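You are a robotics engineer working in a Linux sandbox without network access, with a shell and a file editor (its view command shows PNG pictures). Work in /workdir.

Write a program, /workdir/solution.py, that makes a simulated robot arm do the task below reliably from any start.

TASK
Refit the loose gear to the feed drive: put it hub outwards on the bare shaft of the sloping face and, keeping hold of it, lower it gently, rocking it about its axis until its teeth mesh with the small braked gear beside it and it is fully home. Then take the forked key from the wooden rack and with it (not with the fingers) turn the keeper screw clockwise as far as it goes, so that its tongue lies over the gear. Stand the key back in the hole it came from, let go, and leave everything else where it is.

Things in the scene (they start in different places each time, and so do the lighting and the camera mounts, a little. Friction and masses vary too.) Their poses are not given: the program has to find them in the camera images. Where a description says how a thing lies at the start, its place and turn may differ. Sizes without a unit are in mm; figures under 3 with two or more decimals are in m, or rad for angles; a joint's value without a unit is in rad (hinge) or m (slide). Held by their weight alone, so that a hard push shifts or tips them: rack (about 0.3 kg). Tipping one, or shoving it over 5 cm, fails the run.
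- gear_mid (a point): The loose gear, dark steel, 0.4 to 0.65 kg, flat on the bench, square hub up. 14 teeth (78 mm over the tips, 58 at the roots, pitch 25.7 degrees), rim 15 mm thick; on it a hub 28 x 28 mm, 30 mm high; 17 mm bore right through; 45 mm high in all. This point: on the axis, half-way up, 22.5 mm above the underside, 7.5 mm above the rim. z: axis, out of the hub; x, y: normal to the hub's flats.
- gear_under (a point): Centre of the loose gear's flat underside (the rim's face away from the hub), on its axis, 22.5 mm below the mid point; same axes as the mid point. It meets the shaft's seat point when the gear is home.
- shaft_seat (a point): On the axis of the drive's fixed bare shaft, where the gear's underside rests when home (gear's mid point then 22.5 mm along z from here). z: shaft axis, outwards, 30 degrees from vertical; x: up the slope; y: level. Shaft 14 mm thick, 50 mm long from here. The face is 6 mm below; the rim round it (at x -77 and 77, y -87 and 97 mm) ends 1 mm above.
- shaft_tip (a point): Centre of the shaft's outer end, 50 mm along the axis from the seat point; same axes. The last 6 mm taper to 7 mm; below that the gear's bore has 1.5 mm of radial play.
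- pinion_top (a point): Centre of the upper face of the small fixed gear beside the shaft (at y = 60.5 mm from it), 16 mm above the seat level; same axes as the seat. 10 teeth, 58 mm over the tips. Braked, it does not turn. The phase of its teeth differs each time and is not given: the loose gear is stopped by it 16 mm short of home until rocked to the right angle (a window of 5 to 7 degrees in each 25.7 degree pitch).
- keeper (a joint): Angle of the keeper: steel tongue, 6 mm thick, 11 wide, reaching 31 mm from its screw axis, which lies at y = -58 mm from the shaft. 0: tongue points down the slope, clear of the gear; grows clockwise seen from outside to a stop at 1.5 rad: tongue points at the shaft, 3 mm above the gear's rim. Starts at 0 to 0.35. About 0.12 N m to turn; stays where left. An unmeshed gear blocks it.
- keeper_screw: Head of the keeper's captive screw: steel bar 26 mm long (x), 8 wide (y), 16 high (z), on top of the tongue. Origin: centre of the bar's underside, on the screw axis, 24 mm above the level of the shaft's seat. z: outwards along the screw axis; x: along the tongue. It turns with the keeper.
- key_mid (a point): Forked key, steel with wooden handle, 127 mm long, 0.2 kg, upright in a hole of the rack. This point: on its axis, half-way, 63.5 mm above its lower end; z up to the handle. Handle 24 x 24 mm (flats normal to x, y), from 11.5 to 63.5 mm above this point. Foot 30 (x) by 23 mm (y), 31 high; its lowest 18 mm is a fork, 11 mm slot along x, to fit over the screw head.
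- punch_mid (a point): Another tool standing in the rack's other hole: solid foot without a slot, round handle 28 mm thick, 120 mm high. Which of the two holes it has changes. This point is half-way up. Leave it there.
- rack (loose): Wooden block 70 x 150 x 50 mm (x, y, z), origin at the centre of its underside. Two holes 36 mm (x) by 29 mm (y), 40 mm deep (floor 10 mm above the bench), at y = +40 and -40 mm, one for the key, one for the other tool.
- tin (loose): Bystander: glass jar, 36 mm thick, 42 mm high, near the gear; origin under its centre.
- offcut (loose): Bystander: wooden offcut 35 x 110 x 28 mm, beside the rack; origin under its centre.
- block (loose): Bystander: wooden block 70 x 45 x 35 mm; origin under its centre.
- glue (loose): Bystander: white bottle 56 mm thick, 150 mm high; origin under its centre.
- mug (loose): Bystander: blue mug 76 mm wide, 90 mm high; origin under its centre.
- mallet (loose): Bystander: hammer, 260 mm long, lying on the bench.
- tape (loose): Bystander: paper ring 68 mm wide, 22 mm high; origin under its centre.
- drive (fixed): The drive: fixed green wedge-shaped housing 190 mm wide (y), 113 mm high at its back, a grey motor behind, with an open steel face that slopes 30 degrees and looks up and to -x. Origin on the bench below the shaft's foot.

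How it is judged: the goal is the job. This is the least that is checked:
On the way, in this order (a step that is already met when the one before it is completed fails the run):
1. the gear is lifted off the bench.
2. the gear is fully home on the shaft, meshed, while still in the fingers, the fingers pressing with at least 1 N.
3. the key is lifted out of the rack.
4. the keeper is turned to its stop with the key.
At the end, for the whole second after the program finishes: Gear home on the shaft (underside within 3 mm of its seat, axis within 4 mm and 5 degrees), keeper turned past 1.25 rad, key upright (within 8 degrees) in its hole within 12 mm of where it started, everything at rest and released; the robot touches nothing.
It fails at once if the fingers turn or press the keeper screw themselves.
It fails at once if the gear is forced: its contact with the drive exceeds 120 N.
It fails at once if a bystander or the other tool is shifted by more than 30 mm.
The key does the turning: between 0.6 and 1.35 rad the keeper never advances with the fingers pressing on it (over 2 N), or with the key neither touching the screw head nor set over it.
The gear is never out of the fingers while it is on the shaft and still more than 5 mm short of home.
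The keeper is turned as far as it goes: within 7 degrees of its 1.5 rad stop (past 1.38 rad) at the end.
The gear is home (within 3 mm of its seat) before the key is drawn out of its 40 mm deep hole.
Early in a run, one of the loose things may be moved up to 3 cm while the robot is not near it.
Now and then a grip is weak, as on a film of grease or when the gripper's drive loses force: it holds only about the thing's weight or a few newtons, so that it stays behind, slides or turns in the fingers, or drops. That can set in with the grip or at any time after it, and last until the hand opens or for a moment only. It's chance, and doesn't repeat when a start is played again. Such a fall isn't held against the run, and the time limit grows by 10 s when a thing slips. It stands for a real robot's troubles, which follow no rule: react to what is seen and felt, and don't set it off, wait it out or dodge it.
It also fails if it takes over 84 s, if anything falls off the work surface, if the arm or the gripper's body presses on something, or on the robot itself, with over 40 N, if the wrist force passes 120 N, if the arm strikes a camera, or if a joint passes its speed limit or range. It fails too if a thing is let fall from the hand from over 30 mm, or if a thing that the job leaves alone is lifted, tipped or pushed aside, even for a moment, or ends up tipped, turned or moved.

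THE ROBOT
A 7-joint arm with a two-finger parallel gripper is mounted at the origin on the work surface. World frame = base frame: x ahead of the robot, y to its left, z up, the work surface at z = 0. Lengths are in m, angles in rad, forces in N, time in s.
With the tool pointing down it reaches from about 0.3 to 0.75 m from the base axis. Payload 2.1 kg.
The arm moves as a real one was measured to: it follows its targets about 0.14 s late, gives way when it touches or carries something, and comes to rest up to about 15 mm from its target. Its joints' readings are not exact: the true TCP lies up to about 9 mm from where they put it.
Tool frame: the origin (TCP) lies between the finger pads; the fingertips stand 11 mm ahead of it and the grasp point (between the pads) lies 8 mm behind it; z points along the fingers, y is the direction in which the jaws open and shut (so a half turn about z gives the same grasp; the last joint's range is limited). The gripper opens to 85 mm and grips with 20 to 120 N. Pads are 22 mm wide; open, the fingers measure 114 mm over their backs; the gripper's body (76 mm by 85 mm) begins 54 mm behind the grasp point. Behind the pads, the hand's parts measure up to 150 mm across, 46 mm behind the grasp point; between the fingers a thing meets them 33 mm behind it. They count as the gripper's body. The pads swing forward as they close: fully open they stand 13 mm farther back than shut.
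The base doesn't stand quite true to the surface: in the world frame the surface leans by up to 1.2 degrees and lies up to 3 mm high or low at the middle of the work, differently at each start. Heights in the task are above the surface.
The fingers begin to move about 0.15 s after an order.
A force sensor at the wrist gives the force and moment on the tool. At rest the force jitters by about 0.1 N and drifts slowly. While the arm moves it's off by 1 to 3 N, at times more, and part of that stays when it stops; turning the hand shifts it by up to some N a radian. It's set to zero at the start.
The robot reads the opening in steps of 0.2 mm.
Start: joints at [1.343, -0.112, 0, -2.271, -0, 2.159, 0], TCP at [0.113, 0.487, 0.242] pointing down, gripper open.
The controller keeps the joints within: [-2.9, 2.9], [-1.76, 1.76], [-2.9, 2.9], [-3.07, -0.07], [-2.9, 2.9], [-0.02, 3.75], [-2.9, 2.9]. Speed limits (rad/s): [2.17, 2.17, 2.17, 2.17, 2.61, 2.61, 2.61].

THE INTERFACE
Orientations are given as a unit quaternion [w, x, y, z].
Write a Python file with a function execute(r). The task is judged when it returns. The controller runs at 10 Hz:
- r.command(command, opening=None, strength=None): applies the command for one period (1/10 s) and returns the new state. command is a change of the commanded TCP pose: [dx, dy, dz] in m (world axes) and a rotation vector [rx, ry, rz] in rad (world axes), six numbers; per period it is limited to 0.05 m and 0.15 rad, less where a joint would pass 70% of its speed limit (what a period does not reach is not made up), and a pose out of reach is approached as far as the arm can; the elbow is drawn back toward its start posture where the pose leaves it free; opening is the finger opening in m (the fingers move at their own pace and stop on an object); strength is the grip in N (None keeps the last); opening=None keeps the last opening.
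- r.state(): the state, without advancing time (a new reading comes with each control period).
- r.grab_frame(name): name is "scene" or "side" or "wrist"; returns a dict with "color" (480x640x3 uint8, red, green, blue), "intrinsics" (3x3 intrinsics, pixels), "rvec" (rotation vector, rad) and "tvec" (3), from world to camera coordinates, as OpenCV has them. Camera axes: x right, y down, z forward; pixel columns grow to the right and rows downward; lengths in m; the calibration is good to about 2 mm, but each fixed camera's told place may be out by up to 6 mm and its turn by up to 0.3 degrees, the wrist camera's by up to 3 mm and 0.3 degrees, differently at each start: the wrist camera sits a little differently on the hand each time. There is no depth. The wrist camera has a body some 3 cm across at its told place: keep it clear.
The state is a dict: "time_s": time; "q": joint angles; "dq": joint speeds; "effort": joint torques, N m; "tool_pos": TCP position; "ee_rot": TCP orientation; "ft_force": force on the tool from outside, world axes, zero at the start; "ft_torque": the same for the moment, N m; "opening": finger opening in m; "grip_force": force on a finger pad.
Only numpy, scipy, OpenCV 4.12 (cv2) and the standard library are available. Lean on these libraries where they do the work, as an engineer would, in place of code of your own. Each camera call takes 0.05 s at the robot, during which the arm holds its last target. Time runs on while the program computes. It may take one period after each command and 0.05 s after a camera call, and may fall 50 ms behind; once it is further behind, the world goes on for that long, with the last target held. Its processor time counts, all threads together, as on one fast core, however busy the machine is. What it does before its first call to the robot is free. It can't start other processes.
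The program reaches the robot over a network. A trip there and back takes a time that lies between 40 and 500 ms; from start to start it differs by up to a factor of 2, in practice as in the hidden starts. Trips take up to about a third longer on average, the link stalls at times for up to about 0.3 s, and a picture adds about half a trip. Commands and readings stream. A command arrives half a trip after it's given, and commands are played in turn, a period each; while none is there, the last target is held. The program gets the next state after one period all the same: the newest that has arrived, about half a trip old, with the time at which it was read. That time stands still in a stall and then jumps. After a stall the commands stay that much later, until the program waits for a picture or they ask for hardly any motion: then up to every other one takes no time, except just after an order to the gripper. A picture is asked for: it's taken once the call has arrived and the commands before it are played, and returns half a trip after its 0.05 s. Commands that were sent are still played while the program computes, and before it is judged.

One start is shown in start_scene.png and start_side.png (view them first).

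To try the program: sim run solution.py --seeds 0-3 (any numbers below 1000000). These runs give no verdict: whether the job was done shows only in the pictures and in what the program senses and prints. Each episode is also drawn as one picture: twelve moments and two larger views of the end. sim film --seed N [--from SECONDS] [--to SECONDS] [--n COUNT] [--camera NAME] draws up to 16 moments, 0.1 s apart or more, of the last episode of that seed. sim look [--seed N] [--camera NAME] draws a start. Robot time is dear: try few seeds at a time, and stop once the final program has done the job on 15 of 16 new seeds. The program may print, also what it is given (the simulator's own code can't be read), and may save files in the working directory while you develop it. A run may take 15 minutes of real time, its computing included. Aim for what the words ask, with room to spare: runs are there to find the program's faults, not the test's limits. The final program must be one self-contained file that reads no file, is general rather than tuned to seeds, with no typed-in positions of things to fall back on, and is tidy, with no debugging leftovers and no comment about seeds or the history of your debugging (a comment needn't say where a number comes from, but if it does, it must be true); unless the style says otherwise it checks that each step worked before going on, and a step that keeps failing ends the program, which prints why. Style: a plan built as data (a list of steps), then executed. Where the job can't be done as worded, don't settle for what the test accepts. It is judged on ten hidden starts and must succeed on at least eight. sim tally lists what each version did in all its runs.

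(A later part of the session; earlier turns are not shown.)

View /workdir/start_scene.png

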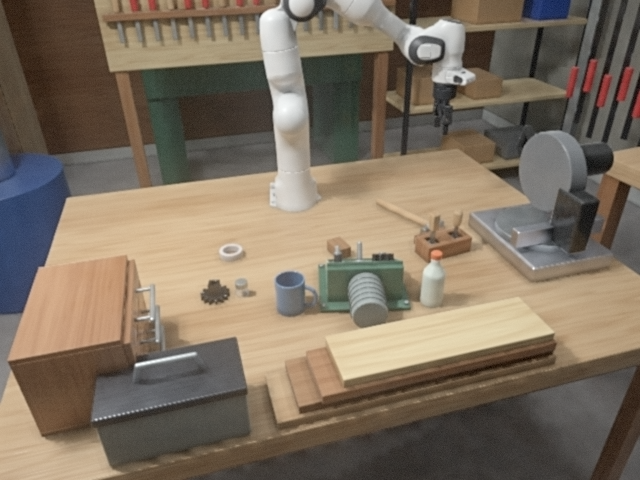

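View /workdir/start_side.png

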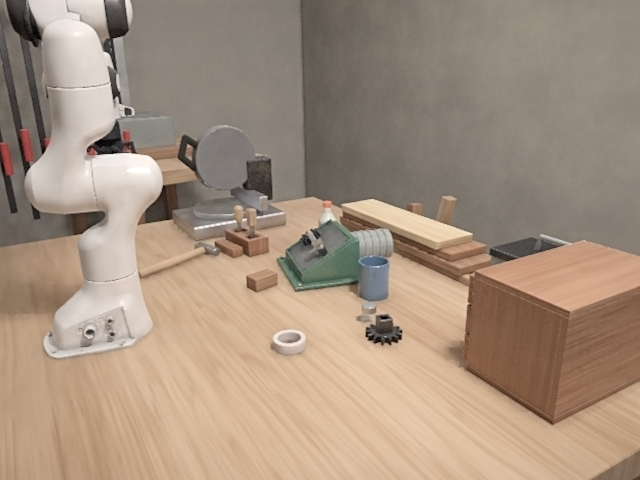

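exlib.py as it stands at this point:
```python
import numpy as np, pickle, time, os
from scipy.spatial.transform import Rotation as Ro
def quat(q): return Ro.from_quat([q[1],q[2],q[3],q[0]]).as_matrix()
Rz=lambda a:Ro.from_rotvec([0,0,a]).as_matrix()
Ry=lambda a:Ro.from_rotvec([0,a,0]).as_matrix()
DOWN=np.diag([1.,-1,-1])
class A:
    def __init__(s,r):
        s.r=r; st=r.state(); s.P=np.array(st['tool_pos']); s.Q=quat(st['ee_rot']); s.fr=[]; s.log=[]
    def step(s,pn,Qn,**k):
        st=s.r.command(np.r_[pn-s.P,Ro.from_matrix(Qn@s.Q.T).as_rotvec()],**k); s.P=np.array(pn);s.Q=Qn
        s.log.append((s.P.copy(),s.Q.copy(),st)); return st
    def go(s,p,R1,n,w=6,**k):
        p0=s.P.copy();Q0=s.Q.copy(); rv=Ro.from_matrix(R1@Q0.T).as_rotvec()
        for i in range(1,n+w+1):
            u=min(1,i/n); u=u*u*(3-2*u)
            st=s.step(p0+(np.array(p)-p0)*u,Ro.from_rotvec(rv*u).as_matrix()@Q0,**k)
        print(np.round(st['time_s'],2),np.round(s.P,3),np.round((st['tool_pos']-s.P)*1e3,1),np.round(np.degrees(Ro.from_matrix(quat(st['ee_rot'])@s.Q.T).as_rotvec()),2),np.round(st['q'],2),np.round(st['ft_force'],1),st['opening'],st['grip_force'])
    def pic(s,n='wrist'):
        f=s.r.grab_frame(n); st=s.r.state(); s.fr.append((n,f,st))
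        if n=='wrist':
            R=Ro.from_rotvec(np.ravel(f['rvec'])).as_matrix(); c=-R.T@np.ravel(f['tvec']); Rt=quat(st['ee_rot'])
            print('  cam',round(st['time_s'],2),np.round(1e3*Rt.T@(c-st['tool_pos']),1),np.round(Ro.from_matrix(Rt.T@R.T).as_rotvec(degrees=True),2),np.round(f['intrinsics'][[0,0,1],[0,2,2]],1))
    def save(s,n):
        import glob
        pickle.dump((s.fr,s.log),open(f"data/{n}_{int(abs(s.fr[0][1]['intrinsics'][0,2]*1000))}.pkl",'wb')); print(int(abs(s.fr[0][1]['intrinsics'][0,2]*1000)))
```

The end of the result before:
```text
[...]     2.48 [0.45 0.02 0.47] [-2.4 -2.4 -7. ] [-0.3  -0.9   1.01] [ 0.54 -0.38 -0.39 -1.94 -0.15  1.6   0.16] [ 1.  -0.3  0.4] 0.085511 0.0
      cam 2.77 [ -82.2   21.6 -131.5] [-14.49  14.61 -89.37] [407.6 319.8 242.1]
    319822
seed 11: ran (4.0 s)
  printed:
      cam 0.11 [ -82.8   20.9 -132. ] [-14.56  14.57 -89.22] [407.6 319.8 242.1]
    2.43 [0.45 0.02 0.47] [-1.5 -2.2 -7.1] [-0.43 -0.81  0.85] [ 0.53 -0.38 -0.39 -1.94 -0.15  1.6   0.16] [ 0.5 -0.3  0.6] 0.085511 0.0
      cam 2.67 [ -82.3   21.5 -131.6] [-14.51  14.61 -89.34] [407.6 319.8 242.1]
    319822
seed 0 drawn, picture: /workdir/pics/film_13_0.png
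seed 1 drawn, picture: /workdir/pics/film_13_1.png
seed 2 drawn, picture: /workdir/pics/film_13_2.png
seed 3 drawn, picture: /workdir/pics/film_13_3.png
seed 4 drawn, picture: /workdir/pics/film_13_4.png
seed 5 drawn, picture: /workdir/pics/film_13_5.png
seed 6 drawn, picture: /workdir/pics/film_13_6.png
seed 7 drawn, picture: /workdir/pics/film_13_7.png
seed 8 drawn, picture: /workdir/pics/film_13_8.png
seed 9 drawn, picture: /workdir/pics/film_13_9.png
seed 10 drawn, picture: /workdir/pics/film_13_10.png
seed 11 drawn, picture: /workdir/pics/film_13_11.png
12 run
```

```bash
cd /workdir; sim film --seed 4 --from 2.6 --to 2.7 --n 1 --camera wrist; ls -t pics | head -2; python3 -c "
import cv2,glob,os
f=max(glob.glob('pics/*'),key=os.path.getmtime);print(cv2.imread(f).shape); cv2.imwrite('m.png',cv2.imread(f))"
```

View /workdir/m.png

```text
picture: /workdir/pics/part_0_4.png
part_0_4.png
film_13_11.png
(450, 1200, 3)
```

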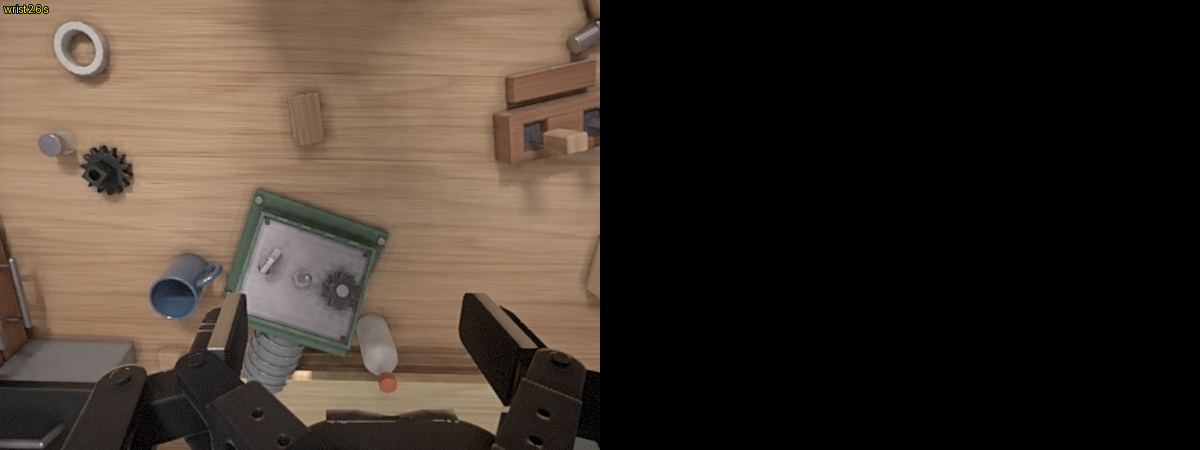

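```bash
cd /workdir; mkdir -p sv; for s in $(seq 0 11); do f=$(sim film --seed $s --from 2.7 --to 2.8 --n 1 --camera wrist | awk '{print $2}'); cp $f sv/$s.png; done; python3 -c "
import cv2,numpy as np
im=[cv2.imread(f'sv/{i}.png')[:,:600] for i in range(12)]
cv2.imwrite('m.png',np.vstack([np.hstack(im[i:i+3]) for i in (0,3,6,9)]))"
```

View /workdir/m.png

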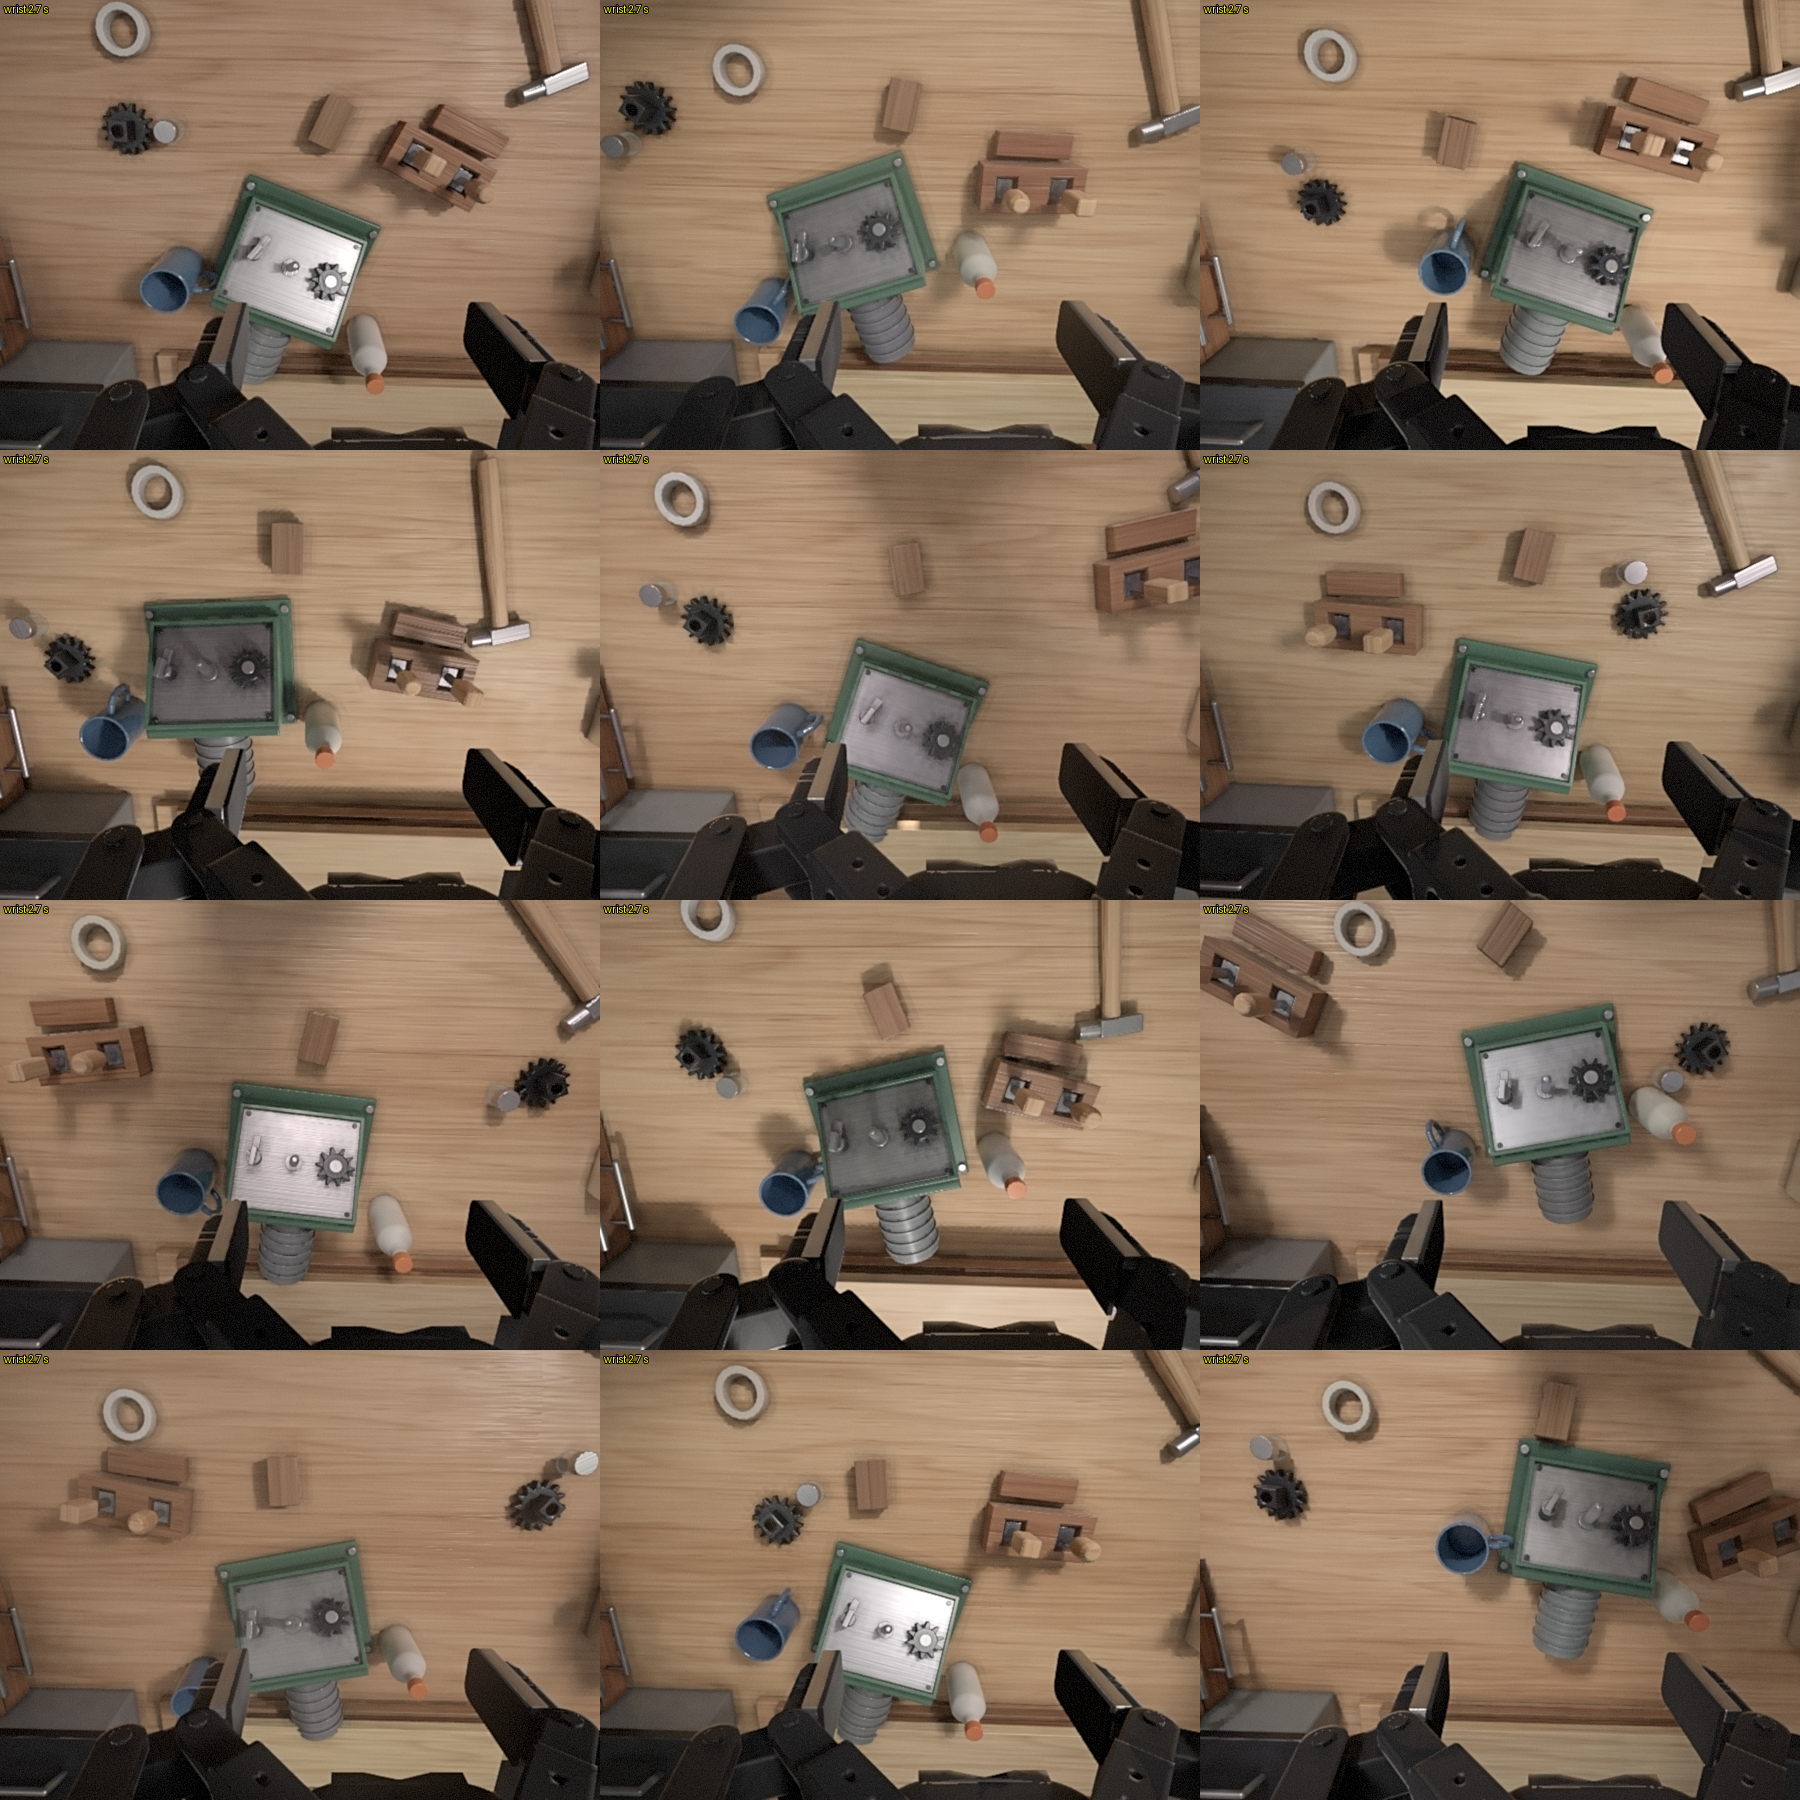

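```bash
cd /workdir; cat > t.py <<'E'
import pickle,glob,numpy as np,cv2
fr,log=pickle.load(open(glob.glob('data/ex1*')[0],'rb'))
def bp(f,u,v,z):
    R=cv2.Rodrigues(np.array(f['rvec']))[0]; c=-R.T@np.ravel(f['tvec']); d=R.T@np.linalg.solve(f['intrinsics'],[u,v,1]); return np.round(c+d*(z-c[2])/d[2],4)
f3,f4,f5=[x[1] for x in fr[3:6]]
print('gear',bp(f5,195,130,.015),bp(f5,182,131,.045),[bp(f5,*p,.045) for p in [(185,107),(206,130),(183,152),(162,129)]])
print('shaft',bp(f4,240,294,.07),'pin',bp(f4,300,272,.085),'bolts',bp(f4,128,226,.012),bp(f4,330,161,.012),bp(f4,380,321,.012))
print('key',bp(f3,236,273,.137),'punch',bp(f3,150,199,.13),bp(f3,260,232,.05),bp(f3,188,174,.05))
E
python3 t.py
```

```text
gear [ 0.387 -0.388  0.015] [ 0.3861 -0.3901  0.045 ] [array([ 0.3664, -0.3854,  0.045 ]), array([ 0.3853, -0.3692,  0.045 ]), array([ 0.404 , -0.3913,  0.045 ]), array([ 0.3844, -0.4073,  0.045 ])]
shaft [ 0.5798 -0.0919  0.07  ] pin [ 0.5505 -0.0363  0.085 ] bolts [ 0.5344 -0.2139  0.012 ] [ 0.465  -0.0111  0.012 ] [0.6382 0.049  0.012 ]
key [0.4977 0.2307 0.137 ] punch [0.4972 0.1522 0.13  ] [0.4917 0.2324 0.05  ] [0.4929 0.1514 0.05  ]
```

```bash
cd /workdir; sed -i 's/^        import glob/        pickle.dump((s.fr,s.log),open(f"data\/{n}.pkl","wb"))/; /intrinsics.\]\[0,2\]\*1000/d' exlib.py; (cat exlib.py; cat <<'E'
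def execute(r):
    a=A(r); a.pic()
    D=Rz(np.radians(19.1))@Ry(-np.pi/6); S=np.array([.578,-.092,.07])
    def dv(p,yaw,n=15): a.go(S+D@np.array(p),D@Rz(yaw)@DOWN,n); a.pic()
    K=np.array([.492,.2325,0])
    a.go(K+[.0,0,.2],DOWN,18); a.pic()
    a.go(K+[.04,-.04,.19],DOWN,8); a.pic()
    dv([.04,0,.16],0,18); dv([.04,-.05,.09],0,10); dv([0,.05,.12],np.pi/2,18); dv([0,-.05,.12],-np.pi/2,28)
    G=np.array([.386,-.388,0]); RG=Rz(np.radians(-54))@DOWN
    a.go(G+[0,0,.2],RG,18); a.pic()
    a.go(G+[0,0,.09],RG,10); a.pic()
    a.go(G+[0,0,.09],RG,1,8,opening=.05); a.pic()
    a.go(G+[0,0,.033],RG,10); a.pic()
    a.go(G+[0,0,.033],RG,1,10,opening=0,strength=80); a.pic()
    a.go(G+[0,0,.2],RG,12); a.pic()
    dv([0,-.05,.13],-np.pi/2,20); 
    # small steps: stiction
    p=a.P.copy()
    for d in ([.002,0,0],[.004,0,0],[.008,0,0],[.004,0,0],[0,0,0],[0,.004,0],[0,.008,0],[0,0,0],[0,0,.004],[0,0,.008],[0,0,0]): a.go(p+d,a.Q,1,6)
    a.go(G+[0,0,.2],RG,18,0); a.go(G+[0,0,.036],RG,15); a.go(G+[0,0,.036],RG,1,6,opening=.05); a.go(G+[0,0,.25],RG,10,0)
    a.go(K+[.0,0,.2],DOWN,20);a.pic(); a.go(K+[.0,0,.108],DOWN,10); a.pic(); a.go(K+[.0,0,.108],DOWN,1,10,opening=0); a.pic()
    a.go(K+[.0,0,.2],DOWN,12); a.pic(); dv([.03,-.058,.19],0,20);  dv([0,-.058,.155],0,8)
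    a.save('close1')
E
) > ex3.py; sim run ex3.py --seeds 1; python3 -c "
import pickle,cv2,numpy as np,glob
fr,log=pickle.load(open('data/close1.pkl','rb'))
im=[f['color'][...,::-1] for n,f,s in fr]; print(len(im))
im+=[im[0]]*3
cv2.imwrite('m.png',np.vstack([np.hstack(im[i:i+3]) for i in (1,4,7)]))
cv2.imwrite('m2.png',np.vstack([np.hstack(im[i:i+3]) for i in (11,14,17)]))"
```

View /workdir/m.png

View /workdir/m2.png

```text
seed 1: ran (54.71 s)
  peaks (forces smoothed over 0.04 s; joint_speed as a share of its limit): {'wrist_N': 18.33, 'joint_speed': 0.55}
  printed:
      cam 0.12 [ -82.8   20.9 -132.1] [-14.56  14.57 -89.22] [407.6 319.8 242.1]
    2.51 [0.492 0.233 0.2  ] [-3.2 -4.9 -2.6] [-0.75 -0.18  1.28] [ 0.73  0.06 -0.29 -2.19  0.01  2.25  0.41] [-0.9  0.8 -0.2] 0.085511 0.0
      cam 2.67 [ -82.9   20.7 -132.1] [-14.59  14.57 -89.24] [407.6 319.8 242.1]
    4.07 [0.532 0.192 0.19 ] [-5.1 -4.3 -1.6] [-1.02 -0.05 -0.16] [ 0.55  0.13 -0.21 -2.12  0.01  2.25  0.34] [-0.7  0.7  0. ] 0.085511 0.0
      cam 4.23 [ -82.9   20.8 -132.1] [-14.6   14.55 -89.24] [407.6 319.8 242.1]
    6.63 [ 0.535 -0.107  0.229] [ 1.9 -0.6 -7. ] [-0.52  1.25 -0.15] [ 0.27 -0.15 -0.51 -2.51  0.53  2.76 -1.03] [-0.2  0.2 -0.3] 0.085511 0.0
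      cam 6.79 [ -82.8   20.8 -131.8] [-14.5   14.56 -89.21] [407.6 319.8 242.1]
    8.39 [ 0.585 -0.143  0.168] [-3.9  0.3 -3.7] [-0.62  0.63 -0.43] [ 0.06  0.13 -0.32 -2.33  0.92  2.76 -1.39] [-0.7 -0.   0.1] 0.085511 0.0
      cam 8.54 [ -82.8   21.  -132.3] [-14.58  14.5  -89.27] [407.6 319.8 242.1]
    10.94 [ 0.505 -0.064  0.174] [ 5.3 -0.8 -7.1] [ 0.35  1.08 -0.4 ] [ 0.   -0.1  -0.11 -2.62  0.92  2.88 -2.86] [0.5 0.4 0.2] 0.085511 0.0
      cam 11.11 [ -82.8   20.9 -132.1] [-14.56  14.56 -89.21] [407.6 319.8 242.1]
    14.51 [ 0.538 -0.159  0.174] [-4.4  1.3 -1. ] [-3.85 -1.4   5.94] [-0.22  0.   -0.09 -2.46  0.92  2.76 -0.02] [-1.   1.  -0.3] 0.085511 0.0
      cam 14.65 [ -82.8   20.9 -132. ] [-14.56  14.57 -89.22] [407.6 319.8 242.1]
    17.05 [ 0.386 -0.388  0.2  ] [ 2.2  6.2 -2.9] [ 0.15 -1.08  5.61] [-0.59  0.07 -0.19 -2.18  0.04  2.26  0.04] [-0.9  0.6  0.1] 0.085511 0.0
      cam 17.23 [ -82.8   20.8 -132.1] [-14.56  14.57 -89.21] [407.6 319.8 242.1]
    18.84 [ 0.386 -0.388  0.09 ] [-0.1  2.5 -3.2] [0.27 0.75 5.89] [-0.68  0.27 -0.1  -2.23  0.04  2.49  0.03] [-0.8  0.6  0. ] 0.085511 0.0
      cam 19.02 [ -82.8   20.9 -132.1] [-14.6   14.53 -89.23] [407.6 319.8 242.1]
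    19.91 [ 0.386 -0.388  0.09 ] [ 0.7  3.2 -3.5] [0.54 0.45 5.83] [-0.7   0.27 -0.08 -2.23  0.04  2.49  0.03] [-0.7  0.1 -0.1] 0.050095 0.0
      cam 20.07 [ -82.8   20.9 -132.1] [-14.58  14.55 -89.22] [407.6 319.8 242.1]
    21.66 [ 0.386 -0.388  0.033] [-0.6  4.6 -1.1] [0.48 0.37 5.82] [-0.73  0.39 -0.05 -2.23  0.04  2.61  0.03] [-0.8  0.9  0.4] 0.050095 0.0
      cam 21.82 [ -82.8   20.9 -132.1] [-14.58  14.55 -89.22] [407.6 319.8 242.1]
    22.92 [ 0.386 -0.388  0.033] [-0.4  3.6 -0.6] [0.49 0.2  5.74] [-0.74  0.39 -0.04 -2.23  0.03  2.61  0.03] [-1.4  1.   4.3] 0.027261 79.65187596506439
      cam 23.07 [ -82.8   20.9 -132.1] [-14.57  14.56 -89.21] [407.6 319.8 242.1]
    24.87 [ 0.386 -0.388  0.2  ] [  2.3   4.6 -16.5] [ 1.02 -0.29  6.26] [-0.76  0.1  -0.03 -2.17  0.02  2.26  0.03] [-0.6  0.7 -5.8] 0.027261 78.4673137741629
      cam 25.02 [ -82.8   20.9 -132.1] [-14.56  14.57 -89.21] [407.6 319.8 242.1]
    27.62 [ 0.533 -0.161  0.183] [ -2.4   0.9 -18.2] [-2.27  1.17  5.99] [-0.49  0.03  0.15 -2.45  0.85  2.72  0.05] [-1.   0.7 -6.1] 0.027261 78.49149001878686
      cam 27.88 [ -82.8   20.9 -132.1] [-14.55  14.57 -89.21] [407.6 319.8 242.1]
    28.58 [ 0.535 -0.161  0.183] [ -4.1   1.1 -18.2] [-2.38  1.16  6.02] [-0.45  0.03  0.12 -2.45  0.85  2.72  0.05] [-0.7  0.5 -6.1] 0.027261 78.49724733503535
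    29.27 [ 0.537 -0.161  0.183] [ -5.8   1.6 -18.1] [-2.47  1.15  6.08] [-0.42  0.03  0.09 -2.45  0.85  2.72  0.05] [-0.7  0.9 -6.3] 0.027261 78.50031735026278
    29.98 [ 0.541 -0.161  0.183] [ -9.1   2.6 -18. ] [-2.59  1.11  6.2 ] [-0.4   0.03  0.08 -2.45  0.85  2.72  0.05] [-1.   0.7 -6.1] 0.027261 78.50183644797653
    30.68 [ 0.537 -0.161  0.183] [ -5.6   1.  -18. ] [-2.61  1.12  6.03] [-0.39  0.03  0.06 -2.45  0.85  2.72  0.05] [-0.7  1.3 -6.1] 0.027261 78.50685988669284
    31.38 [ 0.533 -0.161  0.183] [ -2.5  -0.2 -18.4] [-2.61  1.18  5.89] [-0.38  0.03  0.05 -2.45  0.85  2.72  0.05] [-1.   0.8 -6.1] 0.027261 78.51127553265542
    32.08 [ 0.533 -0.157  0.183] [ -2.1   0.1 -19.4] [-2.58  1.25  6.22] [-0.36  0.03  0.04 -2.45  0.85  2.73  0.05] [-1.3  0.8 -6.1] 0.027261 78.48697256762534
    32.78 [ 0.533 -0.153  0.183] [ -1.7  -0.4 -20.3] [-2.7   1.25  6.43] [-0.35  0.03  0.03 -2.45  0.85  2.73  0.05] [-1.5  0.7 -5.7] 0.027261 78.47977757337503
    33.48 [ 0.533 -0.161  0.183] [ -4.1  -0.4 -20.3] [-2.73  1.27  5.6 ] [-0.35  0.03  0.02 -2.45  0.85  2.73  0.05] [-1.2  0.7 -5.9] 0.027261 78.52158665657043
    34.17 [ 0.533 -0.161  0.187] [ -3.6  -0.5 -22.8] [-2.8   1.12  5.61] [-0.35  0.02  0.01 -2.45  0.85  2.73  0.05] [-1.   0.6 -6.1] 0.027261 78.52520304266363
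    34.87 [ 0.533 -0.161  0.191] [ -2.4  -1.1 -22.3] [-2.98  0.69  5.58] [-0.34  0.01  0.01 -2.45  0.85  2.73  0.05] [-1.   0.6 -6.2] 0.027261 78.51764043211006
    35.58 [ 0.533 -0.161  0.183] [ -3.7  -0.1 -15.8] [-2.92  0.87  5.64] [-0.34  0.01  0.01 -2.46  0.85  2.73  0.05] [-1.2  0.6 -5.9] 0.027261 78.52331936708651
    37.38 [ 0.386 -0.388  0.2  ] [  3.   18.9 -13.3] [ 1.14 -1.51  4.75] [-0.6   0.06 -0.17 -2.22  0.06  2.28  0.05] [-0.6  1.7 -5.5] 0.027261 78.37690200889483
    39.48 [ 0.386 -0.388  0.036] [-4.4  3.6 -3.2] [0.16 1.21 6.12] [-0.69  0.39 -0.09 -2.23  0.04  2.6   0.03] [-1.8  1.1 -0.3] 0.027261 78.94896539859474
    40.18 [ 0.386 -0.388  0.036] [-2.   4.2 -3.2] [0.21 0.76 6.14] [-0.71  0.39 -0.07 -2.23  0.04  2.61  0.03] [-0.8  0.7  0.1] 0.050095 0.0
    41.18 [ 0.386 -0.388  0.25 ] [  8.7  -1.1 -72.2] [ 0.5  -0.73  6.34] [-0.72  0.13 -0.06 -2.16  0.03  2.29  0.03] [0.5 0.5 0.3] 0.050095 0.0
    43.78 [0.492 0.233 0.2  ] [-4.2 -0.6 -3.3] [0.93 0.35 6.51] [ 0.02  0.07  0.42 -2.19 -0.01  2.25  0.33] [-0.3  0.1  0.2] 0.050095 0.0
      cam 44.09 [ -82.8   21.1 -132.1] [-14.53  14.59 -89.18] [407.6 319.8 242.1]
    45.69 [0.492 0.232 0.108] [-1.6 -0.6 -2.3] [0.48 0.99 6.89] [ 0.22  0.23  0.21 -2.23 -0.05  2.45  0.35] [-0.4 -0.1  0.1] 0.050095 0.0
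      cam 45.86 [ -82.8   20.9 -132.2] [-14.49  14.6  -89.2 ] [407.6 319.8 242.1]
    46.96 [0.492 0.232 0.108] [-0.6 -1.  -2.6] [-0.28  0.56  7.16] [ 0.29  0.23  0.15 -2.23 -0.05  2.45  0.35] [-1.6  0.7  4.2] 0.023999 76.25017236918211
      cam 47.11 [ -82.8   21.1 -132. ] [-14.52  14.58 -89.18] [407.6 319.8 242.1]
    48.91 [0.492 0.232 0.2  ] [  3.1  -3.3 -11.6] [-0.96 -0.32  6.19] [ 0.35  0.09  0.09 -2.18 -0.03  2.26  0.35] [-0.4  0.1 -1.7] 0.023999 76.03825964033604
      cam 49.06 [ -82.8   20.9 -132.1] [-14.56  14.57 -89.22] [407.6 319.8 242.1]
    51.67 [ 0.532 -0.169  0.25 ] [-6.3  2.4 -6.3] [-3.5 -0.5  5.2] [ 0.14 -0.18 -0.51 -2.46  0.52  2.66 -1.25] [-0.8  0.  -2.1] 0.023999 76.11374270170927
      cam 51.83 [ -82.7   20.8 -132. ] [-14.57  14.59 -89.21] [407.6 319.8 242.1]
    53.22 [ 0.524 -0.172  0.204] [-2.9  2.3 -5.2] [-2.8   0.2   5.75] [ 0.01 -0.07 -0.38 -2.47  0.73  2.68 -1.44] [-0.7  0.2 -1.8] 0.023999 76.12472075968981
      cam 53.38 [ -82.8   20.9 -132. ] [-14.54  14.58 -89.21] [407.6 319.8 242.1]
seed 1 drawn, picture: /workdir/pics/film_14_1.png
1 run
20
```

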